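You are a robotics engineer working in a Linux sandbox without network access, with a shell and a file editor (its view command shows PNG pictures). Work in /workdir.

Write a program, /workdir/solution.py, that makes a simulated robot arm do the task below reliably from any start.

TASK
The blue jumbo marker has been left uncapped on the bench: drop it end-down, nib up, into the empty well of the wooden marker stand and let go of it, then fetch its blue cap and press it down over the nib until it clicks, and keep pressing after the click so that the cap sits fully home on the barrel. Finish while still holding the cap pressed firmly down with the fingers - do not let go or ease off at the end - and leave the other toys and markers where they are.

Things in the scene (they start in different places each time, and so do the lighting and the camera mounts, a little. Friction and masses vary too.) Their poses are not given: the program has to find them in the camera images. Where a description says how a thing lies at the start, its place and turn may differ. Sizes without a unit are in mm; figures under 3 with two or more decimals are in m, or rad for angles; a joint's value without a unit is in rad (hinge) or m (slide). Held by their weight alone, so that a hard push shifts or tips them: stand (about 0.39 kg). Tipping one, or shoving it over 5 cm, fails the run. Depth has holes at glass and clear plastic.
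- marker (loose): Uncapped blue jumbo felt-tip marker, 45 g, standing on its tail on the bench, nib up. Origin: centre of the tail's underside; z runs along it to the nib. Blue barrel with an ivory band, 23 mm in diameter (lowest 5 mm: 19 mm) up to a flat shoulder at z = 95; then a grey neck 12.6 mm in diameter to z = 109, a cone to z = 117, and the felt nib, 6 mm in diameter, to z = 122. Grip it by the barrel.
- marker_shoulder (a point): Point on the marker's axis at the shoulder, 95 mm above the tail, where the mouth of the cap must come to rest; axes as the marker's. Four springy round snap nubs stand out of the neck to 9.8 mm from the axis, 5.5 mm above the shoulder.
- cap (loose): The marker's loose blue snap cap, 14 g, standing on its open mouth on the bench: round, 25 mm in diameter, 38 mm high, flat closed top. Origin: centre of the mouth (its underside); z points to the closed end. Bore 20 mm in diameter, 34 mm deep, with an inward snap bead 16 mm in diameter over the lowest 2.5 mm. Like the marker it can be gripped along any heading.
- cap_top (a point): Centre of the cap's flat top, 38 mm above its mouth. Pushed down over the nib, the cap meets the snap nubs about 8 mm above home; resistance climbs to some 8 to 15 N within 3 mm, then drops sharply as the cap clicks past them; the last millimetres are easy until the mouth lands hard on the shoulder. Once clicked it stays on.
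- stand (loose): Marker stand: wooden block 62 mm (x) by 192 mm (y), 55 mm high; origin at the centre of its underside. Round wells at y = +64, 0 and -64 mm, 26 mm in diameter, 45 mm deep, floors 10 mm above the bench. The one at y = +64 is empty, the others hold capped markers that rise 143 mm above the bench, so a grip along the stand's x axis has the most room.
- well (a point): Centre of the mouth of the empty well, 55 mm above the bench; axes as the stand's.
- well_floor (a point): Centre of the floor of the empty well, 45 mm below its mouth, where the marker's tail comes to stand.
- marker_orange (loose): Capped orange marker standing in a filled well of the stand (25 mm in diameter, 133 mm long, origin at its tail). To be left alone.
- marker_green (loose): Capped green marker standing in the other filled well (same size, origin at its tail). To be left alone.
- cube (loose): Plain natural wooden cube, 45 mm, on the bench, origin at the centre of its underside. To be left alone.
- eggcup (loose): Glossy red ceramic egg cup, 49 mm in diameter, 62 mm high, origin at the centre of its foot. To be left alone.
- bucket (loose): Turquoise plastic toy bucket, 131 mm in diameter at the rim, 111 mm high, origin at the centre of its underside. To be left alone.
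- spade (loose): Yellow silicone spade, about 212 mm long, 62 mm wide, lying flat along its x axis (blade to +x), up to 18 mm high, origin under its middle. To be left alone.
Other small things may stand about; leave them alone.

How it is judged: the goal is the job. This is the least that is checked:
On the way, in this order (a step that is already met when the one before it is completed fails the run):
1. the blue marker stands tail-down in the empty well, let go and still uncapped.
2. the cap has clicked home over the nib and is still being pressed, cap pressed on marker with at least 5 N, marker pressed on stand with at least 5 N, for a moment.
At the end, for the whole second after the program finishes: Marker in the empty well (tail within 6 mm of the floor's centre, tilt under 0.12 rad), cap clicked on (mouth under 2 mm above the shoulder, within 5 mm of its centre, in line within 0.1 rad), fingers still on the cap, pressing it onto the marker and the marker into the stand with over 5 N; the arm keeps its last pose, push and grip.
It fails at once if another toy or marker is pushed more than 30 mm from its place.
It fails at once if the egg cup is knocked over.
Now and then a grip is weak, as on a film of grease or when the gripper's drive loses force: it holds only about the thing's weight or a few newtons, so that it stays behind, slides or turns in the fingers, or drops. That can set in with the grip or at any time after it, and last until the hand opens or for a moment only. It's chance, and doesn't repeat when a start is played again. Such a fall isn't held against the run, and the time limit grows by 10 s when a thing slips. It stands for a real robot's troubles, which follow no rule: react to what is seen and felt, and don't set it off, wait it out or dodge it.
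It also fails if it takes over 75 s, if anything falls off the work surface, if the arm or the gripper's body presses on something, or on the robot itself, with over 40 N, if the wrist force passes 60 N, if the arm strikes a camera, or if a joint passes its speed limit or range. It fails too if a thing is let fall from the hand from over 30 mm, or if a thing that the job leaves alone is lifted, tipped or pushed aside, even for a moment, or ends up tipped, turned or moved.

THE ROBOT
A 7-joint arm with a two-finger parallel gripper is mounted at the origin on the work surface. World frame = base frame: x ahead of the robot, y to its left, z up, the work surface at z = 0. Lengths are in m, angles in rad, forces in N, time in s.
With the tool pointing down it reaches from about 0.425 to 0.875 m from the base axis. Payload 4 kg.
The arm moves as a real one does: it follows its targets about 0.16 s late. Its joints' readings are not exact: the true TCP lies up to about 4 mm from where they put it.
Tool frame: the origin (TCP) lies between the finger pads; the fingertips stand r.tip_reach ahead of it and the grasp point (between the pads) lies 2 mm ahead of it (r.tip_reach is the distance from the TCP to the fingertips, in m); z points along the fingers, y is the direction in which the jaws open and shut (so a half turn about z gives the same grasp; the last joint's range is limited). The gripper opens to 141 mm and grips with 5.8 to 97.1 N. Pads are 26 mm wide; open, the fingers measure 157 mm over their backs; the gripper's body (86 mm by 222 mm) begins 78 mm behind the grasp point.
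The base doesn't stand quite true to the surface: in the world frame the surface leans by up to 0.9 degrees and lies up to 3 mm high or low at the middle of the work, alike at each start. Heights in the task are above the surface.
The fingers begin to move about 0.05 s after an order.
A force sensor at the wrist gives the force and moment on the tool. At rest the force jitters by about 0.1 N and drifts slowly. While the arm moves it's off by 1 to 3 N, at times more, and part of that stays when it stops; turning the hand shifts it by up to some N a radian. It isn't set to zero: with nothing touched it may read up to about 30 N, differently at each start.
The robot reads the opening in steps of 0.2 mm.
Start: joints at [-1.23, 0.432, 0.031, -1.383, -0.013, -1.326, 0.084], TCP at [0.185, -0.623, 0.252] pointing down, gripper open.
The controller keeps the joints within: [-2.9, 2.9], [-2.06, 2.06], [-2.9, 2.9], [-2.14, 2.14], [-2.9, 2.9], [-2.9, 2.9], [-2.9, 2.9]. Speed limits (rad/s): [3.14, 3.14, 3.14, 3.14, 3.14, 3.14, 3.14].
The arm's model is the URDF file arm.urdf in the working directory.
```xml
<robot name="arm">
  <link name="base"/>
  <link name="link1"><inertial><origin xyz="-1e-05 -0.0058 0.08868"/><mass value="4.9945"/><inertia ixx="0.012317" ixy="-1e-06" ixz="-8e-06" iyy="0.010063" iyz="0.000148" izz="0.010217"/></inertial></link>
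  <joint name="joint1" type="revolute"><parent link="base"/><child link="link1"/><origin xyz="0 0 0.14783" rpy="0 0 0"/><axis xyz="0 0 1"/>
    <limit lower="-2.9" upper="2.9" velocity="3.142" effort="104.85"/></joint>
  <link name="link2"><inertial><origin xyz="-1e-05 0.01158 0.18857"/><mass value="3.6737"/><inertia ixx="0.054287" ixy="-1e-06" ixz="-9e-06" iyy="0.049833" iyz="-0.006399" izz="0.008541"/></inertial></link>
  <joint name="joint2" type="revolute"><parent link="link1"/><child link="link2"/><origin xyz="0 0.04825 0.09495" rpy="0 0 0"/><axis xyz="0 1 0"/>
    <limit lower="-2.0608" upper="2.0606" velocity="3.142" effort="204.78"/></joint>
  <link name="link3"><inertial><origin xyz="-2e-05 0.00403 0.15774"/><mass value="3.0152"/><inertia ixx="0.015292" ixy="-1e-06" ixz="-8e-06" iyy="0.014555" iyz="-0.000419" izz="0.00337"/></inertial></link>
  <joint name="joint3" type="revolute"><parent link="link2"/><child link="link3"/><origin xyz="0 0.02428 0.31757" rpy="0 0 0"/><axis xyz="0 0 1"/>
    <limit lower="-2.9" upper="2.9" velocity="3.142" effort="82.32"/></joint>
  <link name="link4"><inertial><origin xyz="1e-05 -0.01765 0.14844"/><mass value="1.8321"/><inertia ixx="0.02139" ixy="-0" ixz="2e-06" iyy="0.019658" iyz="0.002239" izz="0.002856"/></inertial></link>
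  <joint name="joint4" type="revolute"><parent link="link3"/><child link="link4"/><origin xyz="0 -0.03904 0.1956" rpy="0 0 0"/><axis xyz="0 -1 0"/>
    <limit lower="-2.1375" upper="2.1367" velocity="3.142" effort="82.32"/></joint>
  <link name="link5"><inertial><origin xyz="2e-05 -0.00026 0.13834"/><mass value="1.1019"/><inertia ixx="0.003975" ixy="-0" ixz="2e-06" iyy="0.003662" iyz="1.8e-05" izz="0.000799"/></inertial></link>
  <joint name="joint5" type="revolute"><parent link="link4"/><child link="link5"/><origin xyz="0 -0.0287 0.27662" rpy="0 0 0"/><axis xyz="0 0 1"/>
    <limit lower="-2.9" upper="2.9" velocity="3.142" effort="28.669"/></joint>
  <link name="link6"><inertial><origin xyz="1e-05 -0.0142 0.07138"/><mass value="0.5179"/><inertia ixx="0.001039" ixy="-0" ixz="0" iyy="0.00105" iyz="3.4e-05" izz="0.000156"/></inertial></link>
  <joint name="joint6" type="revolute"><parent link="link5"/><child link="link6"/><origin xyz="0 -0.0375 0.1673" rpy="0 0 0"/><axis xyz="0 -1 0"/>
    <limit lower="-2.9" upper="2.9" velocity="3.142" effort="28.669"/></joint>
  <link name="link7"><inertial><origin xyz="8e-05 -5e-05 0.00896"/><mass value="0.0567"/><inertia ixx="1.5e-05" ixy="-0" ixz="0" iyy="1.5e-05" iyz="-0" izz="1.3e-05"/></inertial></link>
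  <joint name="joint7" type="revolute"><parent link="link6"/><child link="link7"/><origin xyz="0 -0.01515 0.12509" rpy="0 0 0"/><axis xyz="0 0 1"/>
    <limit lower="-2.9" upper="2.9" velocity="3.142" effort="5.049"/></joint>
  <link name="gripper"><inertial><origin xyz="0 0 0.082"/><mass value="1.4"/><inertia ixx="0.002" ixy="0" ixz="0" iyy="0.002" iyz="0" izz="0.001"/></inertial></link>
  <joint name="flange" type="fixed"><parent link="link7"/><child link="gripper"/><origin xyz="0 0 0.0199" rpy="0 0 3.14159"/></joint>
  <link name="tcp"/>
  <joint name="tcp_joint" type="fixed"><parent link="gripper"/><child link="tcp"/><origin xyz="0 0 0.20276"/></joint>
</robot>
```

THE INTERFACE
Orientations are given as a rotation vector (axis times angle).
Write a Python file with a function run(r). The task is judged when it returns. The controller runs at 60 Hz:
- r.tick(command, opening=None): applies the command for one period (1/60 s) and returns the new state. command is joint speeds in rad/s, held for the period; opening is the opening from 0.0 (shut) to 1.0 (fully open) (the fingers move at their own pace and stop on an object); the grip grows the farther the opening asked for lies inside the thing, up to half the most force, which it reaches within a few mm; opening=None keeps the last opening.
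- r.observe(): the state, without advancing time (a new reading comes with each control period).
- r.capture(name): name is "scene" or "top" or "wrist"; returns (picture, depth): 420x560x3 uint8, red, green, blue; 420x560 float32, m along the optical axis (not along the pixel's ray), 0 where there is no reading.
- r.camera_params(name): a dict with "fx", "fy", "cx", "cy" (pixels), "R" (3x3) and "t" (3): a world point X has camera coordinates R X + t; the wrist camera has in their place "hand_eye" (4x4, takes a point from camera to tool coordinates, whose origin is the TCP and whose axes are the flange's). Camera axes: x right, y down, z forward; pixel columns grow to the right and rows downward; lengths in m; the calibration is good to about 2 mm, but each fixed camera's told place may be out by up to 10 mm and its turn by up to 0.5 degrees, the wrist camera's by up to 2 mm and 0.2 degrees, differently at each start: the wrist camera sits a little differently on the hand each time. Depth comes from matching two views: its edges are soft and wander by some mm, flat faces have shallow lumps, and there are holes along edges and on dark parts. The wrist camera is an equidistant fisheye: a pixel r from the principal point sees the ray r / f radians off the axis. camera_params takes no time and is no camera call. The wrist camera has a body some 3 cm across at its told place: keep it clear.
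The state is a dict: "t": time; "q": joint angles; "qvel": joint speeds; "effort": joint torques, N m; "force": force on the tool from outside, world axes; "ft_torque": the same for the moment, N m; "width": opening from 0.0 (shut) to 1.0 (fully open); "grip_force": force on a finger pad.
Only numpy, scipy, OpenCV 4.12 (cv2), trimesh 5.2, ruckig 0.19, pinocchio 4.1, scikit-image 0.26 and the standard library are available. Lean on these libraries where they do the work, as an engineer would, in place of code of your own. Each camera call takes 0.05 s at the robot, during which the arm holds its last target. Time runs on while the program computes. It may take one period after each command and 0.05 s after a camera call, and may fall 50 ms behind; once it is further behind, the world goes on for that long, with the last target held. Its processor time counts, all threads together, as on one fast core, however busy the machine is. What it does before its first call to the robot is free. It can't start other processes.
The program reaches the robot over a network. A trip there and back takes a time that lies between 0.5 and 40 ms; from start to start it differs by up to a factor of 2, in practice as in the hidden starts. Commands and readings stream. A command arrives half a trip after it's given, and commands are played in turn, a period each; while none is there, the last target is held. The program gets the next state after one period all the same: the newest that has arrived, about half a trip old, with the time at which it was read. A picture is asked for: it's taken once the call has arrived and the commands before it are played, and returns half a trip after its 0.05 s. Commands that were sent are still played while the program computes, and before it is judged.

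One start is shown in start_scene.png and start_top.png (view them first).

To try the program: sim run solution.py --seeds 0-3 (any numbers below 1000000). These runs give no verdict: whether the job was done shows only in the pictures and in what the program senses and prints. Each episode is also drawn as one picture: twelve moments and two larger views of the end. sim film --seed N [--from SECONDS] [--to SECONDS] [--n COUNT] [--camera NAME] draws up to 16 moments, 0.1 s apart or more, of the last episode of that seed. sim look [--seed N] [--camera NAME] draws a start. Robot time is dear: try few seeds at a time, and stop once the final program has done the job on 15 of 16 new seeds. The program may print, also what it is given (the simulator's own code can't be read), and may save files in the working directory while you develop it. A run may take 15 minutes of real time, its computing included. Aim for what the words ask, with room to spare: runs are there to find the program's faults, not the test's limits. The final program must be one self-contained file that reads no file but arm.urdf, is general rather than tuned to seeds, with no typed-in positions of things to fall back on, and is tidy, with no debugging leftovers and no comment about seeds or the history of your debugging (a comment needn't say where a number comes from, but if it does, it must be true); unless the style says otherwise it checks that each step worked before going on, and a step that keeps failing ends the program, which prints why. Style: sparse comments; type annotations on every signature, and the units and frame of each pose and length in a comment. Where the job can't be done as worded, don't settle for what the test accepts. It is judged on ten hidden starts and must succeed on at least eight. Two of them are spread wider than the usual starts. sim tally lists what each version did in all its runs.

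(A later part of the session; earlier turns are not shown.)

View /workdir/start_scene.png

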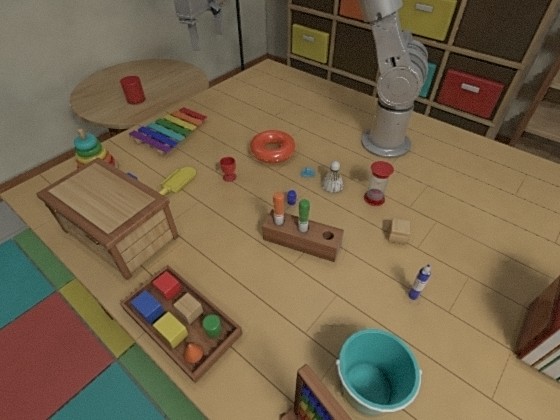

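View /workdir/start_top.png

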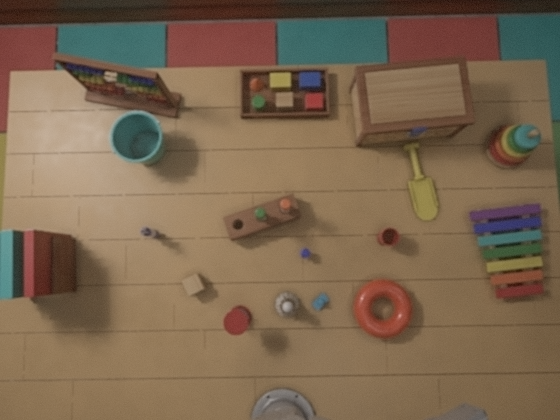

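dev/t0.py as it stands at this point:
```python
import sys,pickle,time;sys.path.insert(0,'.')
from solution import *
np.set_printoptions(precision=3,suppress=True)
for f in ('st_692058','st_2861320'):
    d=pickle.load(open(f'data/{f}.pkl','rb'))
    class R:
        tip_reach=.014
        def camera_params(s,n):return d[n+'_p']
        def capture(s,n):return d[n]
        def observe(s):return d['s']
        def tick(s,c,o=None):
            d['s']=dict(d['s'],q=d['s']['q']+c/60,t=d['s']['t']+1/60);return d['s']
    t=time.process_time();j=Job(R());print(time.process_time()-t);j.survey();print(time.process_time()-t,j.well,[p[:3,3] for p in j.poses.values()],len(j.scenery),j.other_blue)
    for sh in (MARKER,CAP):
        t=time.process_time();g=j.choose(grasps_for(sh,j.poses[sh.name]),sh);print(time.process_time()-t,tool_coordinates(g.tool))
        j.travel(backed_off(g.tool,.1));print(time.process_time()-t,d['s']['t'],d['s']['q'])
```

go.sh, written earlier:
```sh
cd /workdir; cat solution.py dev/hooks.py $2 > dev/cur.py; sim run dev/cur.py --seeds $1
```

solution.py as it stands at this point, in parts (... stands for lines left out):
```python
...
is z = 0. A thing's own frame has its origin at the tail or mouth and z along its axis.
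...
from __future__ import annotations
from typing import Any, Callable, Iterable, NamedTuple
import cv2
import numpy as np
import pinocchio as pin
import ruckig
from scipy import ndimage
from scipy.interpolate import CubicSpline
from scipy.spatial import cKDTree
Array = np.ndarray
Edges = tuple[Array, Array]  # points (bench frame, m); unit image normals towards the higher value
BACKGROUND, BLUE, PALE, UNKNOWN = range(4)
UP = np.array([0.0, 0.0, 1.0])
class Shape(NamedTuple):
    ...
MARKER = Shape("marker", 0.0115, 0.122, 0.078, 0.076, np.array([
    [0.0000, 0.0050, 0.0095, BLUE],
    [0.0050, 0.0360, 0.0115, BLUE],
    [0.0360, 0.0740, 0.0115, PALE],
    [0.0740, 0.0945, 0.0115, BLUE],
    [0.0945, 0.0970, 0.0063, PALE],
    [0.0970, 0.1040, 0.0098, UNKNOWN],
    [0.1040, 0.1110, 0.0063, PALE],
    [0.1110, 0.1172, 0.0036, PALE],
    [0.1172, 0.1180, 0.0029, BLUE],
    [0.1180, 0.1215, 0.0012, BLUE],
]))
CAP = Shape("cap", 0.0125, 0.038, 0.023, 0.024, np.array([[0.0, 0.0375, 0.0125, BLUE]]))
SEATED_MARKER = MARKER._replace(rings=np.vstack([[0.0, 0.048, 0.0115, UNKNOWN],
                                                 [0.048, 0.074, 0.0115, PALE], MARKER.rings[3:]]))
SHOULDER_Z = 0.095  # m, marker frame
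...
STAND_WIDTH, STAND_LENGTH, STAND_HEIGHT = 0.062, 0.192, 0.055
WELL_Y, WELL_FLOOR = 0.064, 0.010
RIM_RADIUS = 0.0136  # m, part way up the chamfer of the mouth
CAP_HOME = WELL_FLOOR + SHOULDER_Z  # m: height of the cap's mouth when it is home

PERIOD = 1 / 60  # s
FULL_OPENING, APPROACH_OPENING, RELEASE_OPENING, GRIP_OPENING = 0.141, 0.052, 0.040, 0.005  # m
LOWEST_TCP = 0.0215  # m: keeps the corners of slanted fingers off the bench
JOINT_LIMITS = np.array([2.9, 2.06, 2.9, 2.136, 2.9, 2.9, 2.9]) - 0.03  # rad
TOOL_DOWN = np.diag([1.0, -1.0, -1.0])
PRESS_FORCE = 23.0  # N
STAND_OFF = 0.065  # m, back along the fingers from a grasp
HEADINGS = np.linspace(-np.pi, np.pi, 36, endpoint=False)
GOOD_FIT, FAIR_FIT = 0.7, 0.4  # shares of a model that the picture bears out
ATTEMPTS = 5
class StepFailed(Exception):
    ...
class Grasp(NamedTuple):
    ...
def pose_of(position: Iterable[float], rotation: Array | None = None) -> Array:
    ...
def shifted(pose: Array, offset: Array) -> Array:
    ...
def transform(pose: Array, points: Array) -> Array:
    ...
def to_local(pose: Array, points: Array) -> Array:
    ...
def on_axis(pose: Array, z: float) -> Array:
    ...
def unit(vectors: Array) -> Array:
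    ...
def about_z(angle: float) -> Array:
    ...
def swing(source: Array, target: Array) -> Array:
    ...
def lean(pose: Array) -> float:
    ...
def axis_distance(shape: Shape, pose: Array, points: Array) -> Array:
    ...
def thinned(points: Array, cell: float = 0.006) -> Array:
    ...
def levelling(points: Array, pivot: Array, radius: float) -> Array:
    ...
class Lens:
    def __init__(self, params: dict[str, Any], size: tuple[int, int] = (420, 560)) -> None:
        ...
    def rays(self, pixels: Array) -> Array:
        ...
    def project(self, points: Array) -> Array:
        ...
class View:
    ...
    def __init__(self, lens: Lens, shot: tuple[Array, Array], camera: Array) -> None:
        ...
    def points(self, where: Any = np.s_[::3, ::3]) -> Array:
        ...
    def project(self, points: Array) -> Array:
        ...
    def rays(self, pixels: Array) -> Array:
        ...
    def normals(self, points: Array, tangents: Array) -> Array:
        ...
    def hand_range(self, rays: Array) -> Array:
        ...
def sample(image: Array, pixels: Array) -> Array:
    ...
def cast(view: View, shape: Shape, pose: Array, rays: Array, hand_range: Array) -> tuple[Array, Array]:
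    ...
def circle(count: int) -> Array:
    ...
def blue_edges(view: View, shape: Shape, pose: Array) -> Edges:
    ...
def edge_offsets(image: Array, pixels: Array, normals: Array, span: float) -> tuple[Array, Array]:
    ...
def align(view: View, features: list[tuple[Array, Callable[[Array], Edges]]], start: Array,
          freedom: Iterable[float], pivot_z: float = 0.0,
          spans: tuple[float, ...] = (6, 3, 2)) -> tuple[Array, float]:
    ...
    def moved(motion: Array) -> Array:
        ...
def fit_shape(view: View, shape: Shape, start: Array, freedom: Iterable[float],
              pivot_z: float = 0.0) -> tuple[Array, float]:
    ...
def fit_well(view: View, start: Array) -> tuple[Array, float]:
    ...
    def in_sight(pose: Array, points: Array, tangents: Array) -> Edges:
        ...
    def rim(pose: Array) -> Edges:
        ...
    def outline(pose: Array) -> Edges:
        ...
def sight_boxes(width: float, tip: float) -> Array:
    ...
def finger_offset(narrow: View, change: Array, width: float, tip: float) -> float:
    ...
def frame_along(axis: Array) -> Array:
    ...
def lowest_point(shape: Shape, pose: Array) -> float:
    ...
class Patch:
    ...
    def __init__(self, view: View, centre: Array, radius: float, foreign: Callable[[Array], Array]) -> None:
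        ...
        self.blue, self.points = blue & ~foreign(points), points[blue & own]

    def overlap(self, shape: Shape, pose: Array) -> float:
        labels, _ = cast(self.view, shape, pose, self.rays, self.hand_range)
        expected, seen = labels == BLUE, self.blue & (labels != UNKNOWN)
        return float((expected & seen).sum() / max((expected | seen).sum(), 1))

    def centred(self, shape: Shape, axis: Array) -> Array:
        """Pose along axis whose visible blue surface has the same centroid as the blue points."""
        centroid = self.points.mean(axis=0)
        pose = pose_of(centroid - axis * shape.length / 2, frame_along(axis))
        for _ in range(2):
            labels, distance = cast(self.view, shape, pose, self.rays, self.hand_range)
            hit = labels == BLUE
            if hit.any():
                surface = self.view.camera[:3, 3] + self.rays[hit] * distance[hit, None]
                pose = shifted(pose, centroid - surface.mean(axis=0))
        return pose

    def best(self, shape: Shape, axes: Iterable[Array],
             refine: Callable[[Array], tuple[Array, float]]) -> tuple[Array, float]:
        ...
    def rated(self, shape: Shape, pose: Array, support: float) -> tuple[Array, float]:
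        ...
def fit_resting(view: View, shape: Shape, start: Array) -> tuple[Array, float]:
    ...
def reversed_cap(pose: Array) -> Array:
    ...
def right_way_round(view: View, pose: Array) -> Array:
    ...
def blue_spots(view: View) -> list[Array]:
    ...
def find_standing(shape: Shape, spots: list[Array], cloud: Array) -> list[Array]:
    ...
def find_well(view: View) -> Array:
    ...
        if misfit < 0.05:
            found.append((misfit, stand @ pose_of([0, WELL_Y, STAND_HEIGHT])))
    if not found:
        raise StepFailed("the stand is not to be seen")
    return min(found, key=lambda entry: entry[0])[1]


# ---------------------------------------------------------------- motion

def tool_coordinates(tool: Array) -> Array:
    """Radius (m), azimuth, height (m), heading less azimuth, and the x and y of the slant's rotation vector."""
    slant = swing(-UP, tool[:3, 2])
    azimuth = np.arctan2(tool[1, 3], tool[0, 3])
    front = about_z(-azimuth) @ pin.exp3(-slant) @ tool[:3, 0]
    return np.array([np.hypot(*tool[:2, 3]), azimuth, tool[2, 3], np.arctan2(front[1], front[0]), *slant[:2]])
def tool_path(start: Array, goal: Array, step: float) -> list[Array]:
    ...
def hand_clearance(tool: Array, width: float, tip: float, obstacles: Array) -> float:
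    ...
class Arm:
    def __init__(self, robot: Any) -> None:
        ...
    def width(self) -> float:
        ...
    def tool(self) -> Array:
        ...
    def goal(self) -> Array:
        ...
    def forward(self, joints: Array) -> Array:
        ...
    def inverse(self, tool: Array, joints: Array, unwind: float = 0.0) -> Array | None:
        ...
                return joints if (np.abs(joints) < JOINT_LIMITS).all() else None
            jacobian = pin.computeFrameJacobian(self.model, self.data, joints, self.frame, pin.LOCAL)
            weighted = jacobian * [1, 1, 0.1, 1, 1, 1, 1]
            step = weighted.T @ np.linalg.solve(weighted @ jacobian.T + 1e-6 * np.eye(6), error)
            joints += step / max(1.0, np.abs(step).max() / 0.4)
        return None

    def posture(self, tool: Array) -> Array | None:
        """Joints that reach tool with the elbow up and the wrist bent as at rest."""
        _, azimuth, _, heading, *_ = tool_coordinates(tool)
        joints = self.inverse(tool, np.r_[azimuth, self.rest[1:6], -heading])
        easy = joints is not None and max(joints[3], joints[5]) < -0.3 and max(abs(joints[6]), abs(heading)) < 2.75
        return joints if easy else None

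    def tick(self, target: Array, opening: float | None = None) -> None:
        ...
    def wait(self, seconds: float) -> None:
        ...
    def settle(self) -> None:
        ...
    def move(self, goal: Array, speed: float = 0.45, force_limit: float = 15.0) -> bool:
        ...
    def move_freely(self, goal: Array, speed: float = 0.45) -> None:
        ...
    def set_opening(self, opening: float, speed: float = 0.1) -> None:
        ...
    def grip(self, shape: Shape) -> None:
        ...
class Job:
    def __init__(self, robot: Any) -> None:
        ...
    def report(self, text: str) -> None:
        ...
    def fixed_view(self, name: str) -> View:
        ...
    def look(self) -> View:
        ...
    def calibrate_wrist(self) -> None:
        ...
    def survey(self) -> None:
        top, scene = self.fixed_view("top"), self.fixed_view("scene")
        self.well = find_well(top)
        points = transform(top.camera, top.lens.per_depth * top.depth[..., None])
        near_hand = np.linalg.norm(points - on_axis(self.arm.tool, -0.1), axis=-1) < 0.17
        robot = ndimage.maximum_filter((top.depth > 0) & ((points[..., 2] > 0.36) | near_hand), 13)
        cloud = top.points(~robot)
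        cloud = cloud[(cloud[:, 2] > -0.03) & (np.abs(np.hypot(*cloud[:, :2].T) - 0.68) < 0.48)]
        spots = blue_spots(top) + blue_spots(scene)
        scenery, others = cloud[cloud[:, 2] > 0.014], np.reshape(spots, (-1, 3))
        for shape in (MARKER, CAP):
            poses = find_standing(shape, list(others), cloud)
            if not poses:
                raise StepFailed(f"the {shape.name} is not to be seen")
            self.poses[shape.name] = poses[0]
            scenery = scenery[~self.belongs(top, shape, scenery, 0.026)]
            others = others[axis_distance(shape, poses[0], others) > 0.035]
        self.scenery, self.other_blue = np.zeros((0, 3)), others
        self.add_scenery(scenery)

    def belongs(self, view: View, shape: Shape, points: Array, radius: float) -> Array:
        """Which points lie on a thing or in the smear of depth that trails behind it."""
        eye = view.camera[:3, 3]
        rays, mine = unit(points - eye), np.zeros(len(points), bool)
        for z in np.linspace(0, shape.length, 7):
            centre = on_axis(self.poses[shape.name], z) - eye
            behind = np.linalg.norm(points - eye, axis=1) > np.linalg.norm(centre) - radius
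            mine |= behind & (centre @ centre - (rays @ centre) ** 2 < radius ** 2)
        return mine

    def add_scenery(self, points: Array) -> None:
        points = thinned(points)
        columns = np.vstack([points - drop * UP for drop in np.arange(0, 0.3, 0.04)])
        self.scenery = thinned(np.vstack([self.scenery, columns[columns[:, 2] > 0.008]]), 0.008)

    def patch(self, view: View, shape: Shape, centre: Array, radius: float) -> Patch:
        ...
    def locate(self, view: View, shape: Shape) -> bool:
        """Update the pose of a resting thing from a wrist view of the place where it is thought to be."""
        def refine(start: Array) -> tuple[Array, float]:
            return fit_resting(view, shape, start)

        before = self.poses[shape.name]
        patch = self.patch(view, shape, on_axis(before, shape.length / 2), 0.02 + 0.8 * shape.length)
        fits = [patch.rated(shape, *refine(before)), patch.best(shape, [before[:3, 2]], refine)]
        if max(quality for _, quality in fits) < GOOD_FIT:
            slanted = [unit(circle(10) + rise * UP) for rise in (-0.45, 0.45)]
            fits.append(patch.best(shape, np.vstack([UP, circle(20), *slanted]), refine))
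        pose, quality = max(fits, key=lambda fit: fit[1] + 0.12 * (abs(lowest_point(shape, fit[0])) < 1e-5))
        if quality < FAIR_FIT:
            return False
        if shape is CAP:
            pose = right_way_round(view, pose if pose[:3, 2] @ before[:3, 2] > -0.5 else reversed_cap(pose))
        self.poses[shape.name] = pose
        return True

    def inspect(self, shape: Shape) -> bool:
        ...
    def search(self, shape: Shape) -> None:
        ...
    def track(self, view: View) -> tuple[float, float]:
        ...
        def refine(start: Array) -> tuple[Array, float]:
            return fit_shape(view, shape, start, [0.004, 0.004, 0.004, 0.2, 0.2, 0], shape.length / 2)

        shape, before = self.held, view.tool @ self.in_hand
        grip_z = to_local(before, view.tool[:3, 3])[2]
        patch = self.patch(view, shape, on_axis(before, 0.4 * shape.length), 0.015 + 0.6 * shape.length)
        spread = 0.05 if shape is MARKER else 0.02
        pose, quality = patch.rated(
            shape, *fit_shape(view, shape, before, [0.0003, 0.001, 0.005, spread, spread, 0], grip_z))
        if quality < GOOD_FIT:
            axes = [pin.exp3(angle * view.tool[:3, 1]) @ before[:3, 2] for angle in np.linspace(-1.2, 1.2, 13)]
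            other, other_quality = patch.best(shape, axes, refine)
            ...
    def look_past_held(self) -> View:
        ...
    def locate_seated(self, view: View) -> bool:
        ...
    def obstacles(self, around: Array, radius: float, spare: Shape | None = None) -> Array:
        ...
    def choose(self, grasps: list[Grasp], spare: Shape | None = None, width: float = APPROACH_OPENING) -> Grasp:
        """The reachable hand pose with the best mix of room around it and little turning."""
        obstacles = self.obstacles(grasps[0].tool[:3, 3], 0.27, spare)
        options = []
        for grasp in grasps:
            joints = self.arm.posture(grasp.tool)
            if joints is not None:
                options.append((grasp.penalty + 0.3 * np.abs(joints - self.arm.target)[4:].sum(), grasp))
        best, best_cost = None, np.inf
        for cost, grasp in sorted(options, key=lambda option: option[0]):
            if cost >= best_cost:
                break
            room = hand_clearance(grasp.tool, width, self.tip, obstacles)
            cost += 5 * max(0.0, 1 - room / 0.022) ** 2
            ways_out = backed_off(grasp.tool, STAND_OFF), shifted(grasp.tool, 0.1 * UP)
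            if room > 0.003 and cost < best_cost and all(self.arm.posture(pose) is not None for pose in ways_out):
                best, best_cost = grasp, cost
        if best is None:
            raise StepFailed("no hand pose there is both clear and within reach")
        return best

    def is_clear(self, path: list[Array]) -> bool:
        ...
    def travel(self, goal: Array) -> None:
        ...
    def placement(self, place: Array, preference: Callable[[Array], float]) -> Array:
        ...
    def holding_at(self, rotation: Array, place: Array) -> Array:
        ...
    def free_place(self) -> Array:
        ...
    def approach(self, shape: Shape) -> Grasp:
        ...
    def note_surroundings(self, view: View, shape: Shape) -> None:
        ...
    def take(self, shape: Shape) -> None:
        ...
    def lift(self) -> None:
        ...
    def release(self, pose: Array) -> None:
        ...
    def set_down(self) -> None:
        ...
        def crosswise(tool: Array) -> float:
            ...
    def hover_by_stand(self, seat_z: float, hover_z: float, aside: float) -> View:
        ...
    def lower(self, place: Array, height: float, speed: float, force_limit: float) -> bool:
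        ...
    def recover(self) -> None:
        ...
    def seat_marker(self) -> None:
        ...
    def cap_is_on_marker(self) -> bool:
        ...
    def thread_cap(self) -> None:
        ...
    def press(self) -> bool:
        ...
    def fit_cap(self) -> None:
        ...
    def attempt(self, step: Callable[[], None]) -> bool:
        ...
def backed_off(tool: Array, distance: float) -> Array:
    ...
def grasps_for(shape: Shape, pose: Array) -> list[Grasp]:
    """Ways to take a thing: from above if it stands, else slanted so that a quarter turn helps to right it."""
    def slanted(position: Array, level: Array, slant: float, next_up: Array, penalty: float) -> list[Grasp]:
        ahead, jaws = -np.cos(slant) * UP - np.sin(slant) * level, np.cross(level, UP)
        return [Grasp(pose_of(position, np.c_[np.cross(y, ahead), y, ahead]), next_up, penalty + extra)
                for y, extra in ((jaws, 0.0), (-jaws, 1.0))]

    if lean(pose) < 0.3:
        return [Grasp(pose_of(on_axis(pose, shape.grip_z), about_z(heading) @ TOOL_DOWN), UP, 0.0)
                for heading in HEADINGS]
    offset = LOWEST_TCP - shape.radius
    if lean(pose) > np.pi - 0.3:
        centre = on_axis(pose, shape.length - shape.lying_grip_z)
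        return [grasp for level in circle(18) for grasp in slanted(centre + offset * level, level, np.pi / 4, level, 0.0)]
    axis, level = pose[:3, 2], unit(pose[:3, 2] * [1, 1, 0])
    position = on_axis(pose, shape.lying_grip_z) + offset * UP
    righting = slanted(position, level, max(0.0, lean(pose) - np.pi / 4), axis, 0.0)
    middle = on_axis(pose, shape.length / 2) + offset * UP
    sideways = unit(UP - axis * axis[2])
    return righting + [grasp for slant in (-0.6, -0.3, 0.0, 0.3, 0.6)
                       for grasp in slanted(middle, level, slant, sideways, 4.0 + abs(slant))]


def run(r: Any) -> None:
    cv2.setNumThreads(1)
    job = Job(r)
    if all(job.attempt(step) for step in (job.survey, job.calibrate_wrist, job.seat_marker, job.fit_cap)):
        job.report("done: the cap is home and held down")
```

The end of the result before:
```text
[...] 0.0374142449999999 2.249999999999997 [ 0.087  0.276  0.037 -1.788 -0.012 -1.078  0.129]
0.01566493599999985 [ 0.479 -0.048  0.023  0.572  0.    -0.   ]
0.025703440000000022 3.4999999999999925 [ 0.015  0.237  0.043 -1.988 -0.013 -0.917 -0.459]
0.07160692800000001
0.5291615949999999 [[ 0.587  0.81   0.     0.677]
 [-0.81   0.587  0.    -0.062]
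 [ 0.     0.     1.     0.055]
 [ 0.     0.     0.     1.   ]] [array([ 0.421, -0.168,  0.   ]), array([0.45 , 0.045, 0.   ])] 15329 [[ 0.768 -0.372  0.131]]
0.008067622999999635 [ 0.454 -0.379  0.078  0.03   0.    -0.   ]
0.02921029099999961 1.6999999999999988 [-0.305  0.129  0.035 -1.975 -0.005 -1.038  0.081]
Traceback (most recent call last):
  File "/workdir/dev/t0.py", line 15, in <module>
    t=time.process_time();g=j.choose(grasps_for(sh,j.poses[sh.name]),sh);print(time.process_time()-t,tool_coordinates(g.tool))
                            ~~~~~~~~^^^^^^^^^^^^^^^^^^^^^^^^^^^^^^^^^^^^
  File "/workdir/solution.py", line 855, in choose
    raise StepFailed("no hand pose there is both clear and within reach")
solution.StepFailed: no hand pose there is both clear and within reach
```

```bash
cd /workdir; wc -l solution.py; python - <<'E'
import pickle,cv2,numpy as np
d=pickle.load(open('data/st_2861320.pkl','rb'));cv2.imwrite('m.png',np.hstack([d['top'][0],d['scene'][0]])[...,::-1])
from solution import *
class R:
    def observe(s):return d['s']
a=Arm(R())
for z in (.02,.09,.15,.2,.3,.4):
  print(z,[(h,min(r for r in np.arange(.3,.6,.005).round(3) if a.posture(pose_of([r,0,z],about_z(h)@TOOL_DOWN)) is not None).item()) for h in (0,)], a.posture(pose_of([.452,0,z],TOOL_DOWN)))
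E
```

View /workdir/m.png

```text
1138 solution.py
0.02 [(0, 0.47)] None
0.09 [(0, 0.445)] [ 0.08787722  0.24224715  0.02104526 -2.07947833 -0.00690484 -0.81993064
  0.11302185]
0.15 [(0, 0.41)] [ 0.08670814  0.16015136  0.02164851 -2.01271563 -0.00418834 -0.96876665
  0.11045429]
0.2 [(0, 0.375)] [ 0.08544828  0.10553782  0.02240174 -1.94577365 -0.00266095 -1.09030892
  0.108958  ]
0.3 [(0, 0.3)] [ 8.24378823e-02  3.31882222e-02  2.44381706e-02 -1.78305205e+00
 -8.35879611e-04 -1.32536237e+00  1.07068354e-01]
0.4 [(0, 0.3)] [ 7.86988726e-02  7.00717293e-03  2.76651449e-02 -1.58220672e+00
 -1.93861025e-04 -1.55238145e+00  1.06369562e-01]
```

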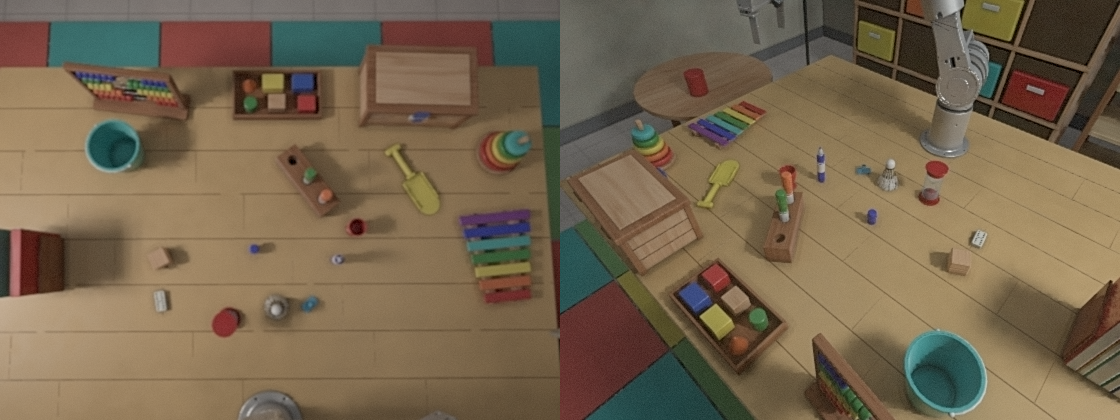

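```bash
cd /workdir; cat > dev/ed.py <<'E'
def edit(*pairs,f='/workdir/solution.py'):
    s=open(f).read()
    for p in pairs:
        if len(p)==2:
            assert s.count(p[0])==1,(s.count(p[0]),p[0]);s=s.replace(*p)
        else:
            assert s.count(p[0])==1,(s.count(p[0]),p[0]);a=s.index(p[0]);b=s.index(p[1],a);s=s[:a]+p[2]+s[b:]
    open(f,'w').write(s)
E
PYTHONPATH=dev python - <<'E'
from ed import edit
edit(('''        return [Grasp(pose_of(on_axis(pose, shape.grip_z), about_z(heading) @ TOOL_DOWN), UP, 0.0)
                for heading in HEADINGS]
''','''        rotations = {slant: TOOL_DOWN @ pin.exp3(np.array([0.0, slant, 0.0])) for slant in (0, 0.15, -0.15, 0.4, -0.4)}
        return [Grasp(pose_of(on_axis(pose, shape.grip_z), about_z(heading) @ rotation), UP, 10 * abs(slant))
                for heading in HEADINGS for slant, rotation in rotations.items()]
'''),
('        options = []\n','        if best is None','''        now = tool_coordinates(self.arm.goal)
        options = [(grasp.penalty + 0.3 * np.abs(tool_coordinates(grasp.tool) - now)[3:].sum(), grasp)
                   for grasp in grasps]
        best, best_cost = None, np.inf
        for cost, grasp in sorted(options, key=lambda option: option[0]):
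            if cost >= best_cost:
                break
            room = hand_clearance(grasp.tool, width, self.tip, obstacles)
            cost += 5 * max(0.0, 1 - room / 0.022) ** 2
            poses = grasp.tool, backed_off(grasp.tool, STAND_OFF), shifted(grasp.tool, 0.1 * UP)
            if room > 0.003 and cost < best_cost and all(map(self.arm.reaches, poses)):
                best, best_cost = grasp, cost
'''),
('    def posture','    def tick','''    def reaches(self, tool: Array) -> bool:
        """Whether tool is reached well clear of the joint limits and of a straight elbow or wrist."""
        _, azimuth, _, heading, *_ = tool_coordinates(tool)
        joints = self.inverse(tool, np.r_[azimuth, self.rest[1:6], -heading])
        return joints is not None and (-2.08 < joints[3] < -0.3 and joints[5] < -0.3
                                       and max(abs(joints[6]), abs(heading)) < 2.75)

'''),("2.9]) - 0.03","2.9]) - 0.02"))
E
python dev/t0.py | tail -4; time sh dev/go.sh 1
```

```text
0.0229983279999999 [ 0.454 -0.379  0.078  0.03   0.051  0.141]
0.044590367000000075 1.6999999999999988 [-0.312  0.254  0.035 -1.83   0.002 -1.208  0.071]
0.026152429999999782 [ 0.452  0.099  0.023  0.075 -0.026  0.148]
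0.04323159600000004 3.133333333333327 [ 0.169  0.311  0.04  -1.898 -0.008 -1.082  0.038]
seed 1: ran (8.86 s, 0.57 s of it while the program computed)
  peaks (forces smoothed over 0.04 s; joint_speed as a share of its limit): {'wrist_N': 4.04, 'joint_speed': 0.44}
  printed:
      1.4 s  wrist camera corrected by +2.8 mm
      1.5 s     choose [-1.9  0.  -0. ] pen 0.0 room 36
      4.1 s     #4 locate marker [468.1 -43.5  28.3] [73.1 51.4 44.9] True 0.13/0.04 0.00/0.00 0.12/0.39 0.48/0.48 0.29/0.30 0.18/0.29
      4.1 s     choose [36.5  0.  -0. ] pen 4.0 room 6
      6.1 s     #5 locate marker [468.5 -44.8  27.5] [75.6 47.2 45.2] True 0.47/0.37 0.47/0.37 0.48/0.37 0.13/0.35 0.43/0.28 0.34/0.29
      6.1 s  seat_marker: no hand pose there is both clear and within reach
      6.9 s  seat_marker: no hand pose there is both clear and within reach
      7.2 s  seat_marker: no hand pose there is both clear and within reach
      7.3 s  seat_marker: no hand pose there is both clear and within reach
      7.4 s  seat_marker: no hand pose there is both clear and within reach
      7.4 s  giving up: seat_marker failed 5 times
    saved 62800
seed 1 drawn, picture: /workdir/pics/film_4_1.png
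1 run

real	0m12.118s
user	0m0.034s
sys	0m0.001s
```

```bash
cd /workdir; PYTHONPATH=dev python - <<'E'
from ed import edit
edit(('''# ---------------------------------------------------------------- motion
''','''def map_offset(overhead: Array, points: Array) -> Array:
    """Level shift (m) that best lays a cloud seen from overhead on the points of a closer view."""
    cell, reach = 0.002, 14  # m, cells
    corner = points[:, :2].min(axis=0) - (reach + 1) * cell
    columns = np.round((points[:, :2] - corner) / cell).astype(int)
    grid = corner + cell * np.dstack(np.indices(columns.max(axis=0) + reach + 1))
    heights = overhead[cKDTree(overhead[:, :2], balanced_tree=False).query(grid)[1], 2]
    shifts = np.indices((2 * reach + 1,) * 2).reshape(2, -1).T - reach
    misfit = [np.minimum(np.abs(heights[tuple((columns - shift).T)] - points[:, 2]), 0.025).sum() for shift in shifts]
    return np.r_[cell * shifts[np.argmin(misfit)], 0.0]


# ---------------------------------------------------------------- motion
'''),
('''        self.add_scenery(scenery)
''','''        self.add_scenery(scenery)
        self.register(cloud)

    def register(self, overhead: Array) -> None:
        """Shift the top camera's map so that it agrees with the wrist camera's view of stand and marker."""
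        middle = (self.well[:2, 3] + self.poses[MARKER.name][:2, 3]) / 2
        turn = about_z(np.arctan2(middle[1], middle[0]))
        self.travel(pose_of([*(middle - 0.06 * turn[:2, 0]), 0.25], turn @ TOOL_DOWN))
        view = self.look()
        points = view.points(np.s_[::5, ::5])
        offset = map_offset(overhead, points[(points[:, 2] < 0.16) & (np.abs(points[:, :2] - middle).max(axis=1) < 0.24)])
        self.scenery, self.other_blue = self.scenery + offset, self.other_blue + offset
        self.poses = {name: shifted(pose, offset) for name, pose in self.poses.items()}
        self.well = shifted(self.well, offset)
        well, support = fit_well(view, self.well)
        if support > GOOD_FIT:
            self.well = well
'''),
('(job.survey, job.calibrate_wrist,','(job.calibrate_wrist, job.survey,'),
('    def centred(','    def rated','''    def centred(self, shape: Shape, axis: Array, centroid: Array) -> Array:
        """Pose along axis whose visible blue surface has the given centroid."""
        pose = pose_of(centroid - axis * shape.length / 2, frame_along(axis))
        for _ in range(2):
            labels, distance = cast(self.view, shape, pose, self.rays, self.hand_range)
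            hit = labels == BLUE
            if hit.any():
                surface = self.view.camera[:3, 3] + self.rays[hit] * distance[hit, None]
                pose = shifted(pose, centroid - surface.mean(axis=0))
        return pose

    def best(self, shape: Shape, points: Array, axes: Iterable[Array],
             refine: Callable[[Array], tuple[Array, float]]) -> tuple[Array, float]:
        """The best pose among those that start on points along one of axes, and its quality (0 to 1)."""
        if len(points) < 15:
            return np.eye(4), 0.0
        starts = [self.centred(shape, axis, points.mean(axis=0)) for axis in axes]
        starts.sort(key=lambda pose: -self.overlap(shape, pose))
        return max((self.rated(shape, *refine(start)) for start in starts[:4]), key=lambda fit: fit[1])

'''),
('''        fits = [patch.rated(shape, *refine(before)), patch.best(shape, [before''','''        in_place = patch.points[axis_distance(shape, before, patch.points) < 0.03]
        fits = [patch.rated(shape, *refine(before)), patch.best(shape, in_place, [before'''),
('''            slanted = [unit''','''        pose, quality = max(fits''','''            leaning = np.vstack([unit(circle(10) + rise * UP) for rise in (-0.45, 0.45)])
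            fits += [patch.best(shape, patch.points, axes, refine) for axes in ([UP], circle(20), leaning)]
'''),
('patch.best(shape, axes, refine)','patch.best(shape, patch.points, axes, refine)'))
E
time sh dev/go.sh 1
```

```text
seed 1: ran (49.36 s, 1.61 s of it while the program computed)
  peaks (forces smoothed over 0.04 s; joint_speed as a share of its limit): {'wrist_N': 21.63, 'joint_speed': 0.58}
  printed:
      1.2 s  wrist camera corrected by +2.8 mm
              well [625.4  61.6] [2.1 3. ] 0.81
      4.3 s     choose [ 0.4  0.  -0. ] pen 0.0 room 39
      5.6 s     #5 locate marker [534.2  -2.7   0. ] [  0.   0. 100.] True 0.81/0.48
      5.6 s     choose [ 0.3  0.  -0. ] pen 0.0 room 37
      6.5 s     #6 locate marker [534.2  -3.    0. ] [  0.   0. 100.] True 0.85/0.55 0.44/0.29 0.44/0.29 0.06/0.18 0.16/0.17 0.12/0.12 0.11/0.15 0.13/0.22 0.10/0.12 0.16/0.21 0.11/0.17
     10.3 s     #7 track marker [534.1  -3.   11.1] [  0.1  -0.1 100. ] hand[-0.  -0.1 78.6] [0.1 0.2] 0.79/0.88
     10.3 s  marker lifted; it slid 0.7 mm and turned 0.00 rad
     10.3 s     choose [84.4  0.  -0.1] pen -1.0 room 18
     14.1 s     #8 track marker [620.4  46.6  89.3] [  0.4  -0.6 100. ] hand[ 0.  -0.4 79.1] [-0.   0.4] 0.79/0.60 0.19/0.28 0.15/0.37 0.23/0.29 0.41/0.38
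              well [627.1  60.2] [ 1.8 -1.4] 0.85
     15.9 s     #9 track marker [627.3  59.7  61.9] [ -0.1  -0.2 100. ] hand[ 0.2 -0.3 79. ] [-0.3  0.3] 0.67/0.60 0.34/0.39 0.15/0.27 0.43/0.33 0.13/0.34
     20.9 s     #10 seated marker [626.9  59.9  10. ] [  0.3   0.7 100. ] True 
     20.9 s  marker stands in the well, leaning 0.008 rad
     20.9 s     choose [85.  0. -0.] pen 0.0 room 25
     24.0 s     #11 locate cap [476.3 -39.2   0. ] [  0.   0. 100.] True 0.54/0.66 0.54/0.66 0.54/0.66 0.08/0.51 0.23/0.50 0.04/0.52 0.04/0.52 0.22/0.49 0.22/0.49 0.21/0.49 0.18/0.48
     24.0 s     choose [84.7  0.  -0. ] pen 0.0 room 23
     25.1 s     #12 locate cap [476.4 -38.9   0. ] [  0.   0. 100.] True 0.56/0.67 0.56/0.67 0.56/0.67 0.18/0.55 0.19/0.55 0.26/0.55 0.27/0.55 0.21/0.53 0.18/0.52 0.16/0.52 0.19/0.53
     28.3 s     #13 track cap [469.8 -54.2  18.7] [32.  62.8 70.9] hand[-16.6  -3.8  15.9] [67.5 20.6] 0.34/0.74 0.67/0.82 0.63/0.83 0.42/0.84 0.85/0.81
     28.3 s  cap lifted; it slid 1.1 mm and turned 0.78 rad
     30.1 s  fit_cap: the cap slipped in the fingers
     30.9 s     choose [84.7  0.  -0. ] pen 0.0 room 23
     32.4 s     #14 locate cap [476.6 -39.2   0. ] [  0.   0. 100.] True 0.54/0.67 0.51/0.67 0.51/0.67 0.17/0.52 0.05/0.52 0.08/0.52 0.05/0.51 0.22/0.51 0.22/0.51 0.20/0.51 0.20/0.50
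     32.4 s     choose [84.7  0.  -0. ] pen 0.0 room 23
     33.5 s     #15 locate cap [476.6 -38.9   0. ] [  0.   0. 100.] True 0.55/0.68 0.55/0.67 0.55/0.67 0.19/0.56 0.28/0.55 0.19/0.56 0.26/0.55 0.22/0.54 0.21/0.52 0.24/0.53 0.22/0.54
     36.7 s     #16 track cap [476.3 -42.4  11.4] [ 2.3  9.8 99.5] hand[-3.4  0.4 23.3] [10.1  0.5] 0.34/0.75 0.70/0.81 0.36/0.82 0.64/0.79 0.69/0.80
     36.7 s  cap lifted; it slid 1.3 mm and turned 0.10 rad
     36.7 s     choose [84.4  5.8 -0.3] pen -0.9 room 36
     39.6 s     #17 track cap [620.7  43.3 161.9] [ -0.2  -0.3 100. ] hand[-3.4  0.4 23.3] [9.9 0.3] 0.88/0.77
     39.6 s     #17 seated marker [627.2  60.3  10. ] [ -0.8  -1.7 100. ] True 
     40.8 s     #18 track cap [628.9  59.7 139.3] [-7.9  4.4 99.6] hand[-4.2  3.2 21.6] [14.3 -7.5] 0.53/0.79 0.47/0.84 0.56/0.81 0.73/0.83 0.74/0.79
     47.9 s  pressing with 21.8 N, the cap's mouth +1.0 mm from home
     47.9 s  done: the cap is home and held down
    saved 51774
seed 1 drawn, picture: /workdir/pics/film_5_1.png
1 run

real	1m10.874s
user	0m0.027s
sys	0m0.016s
```

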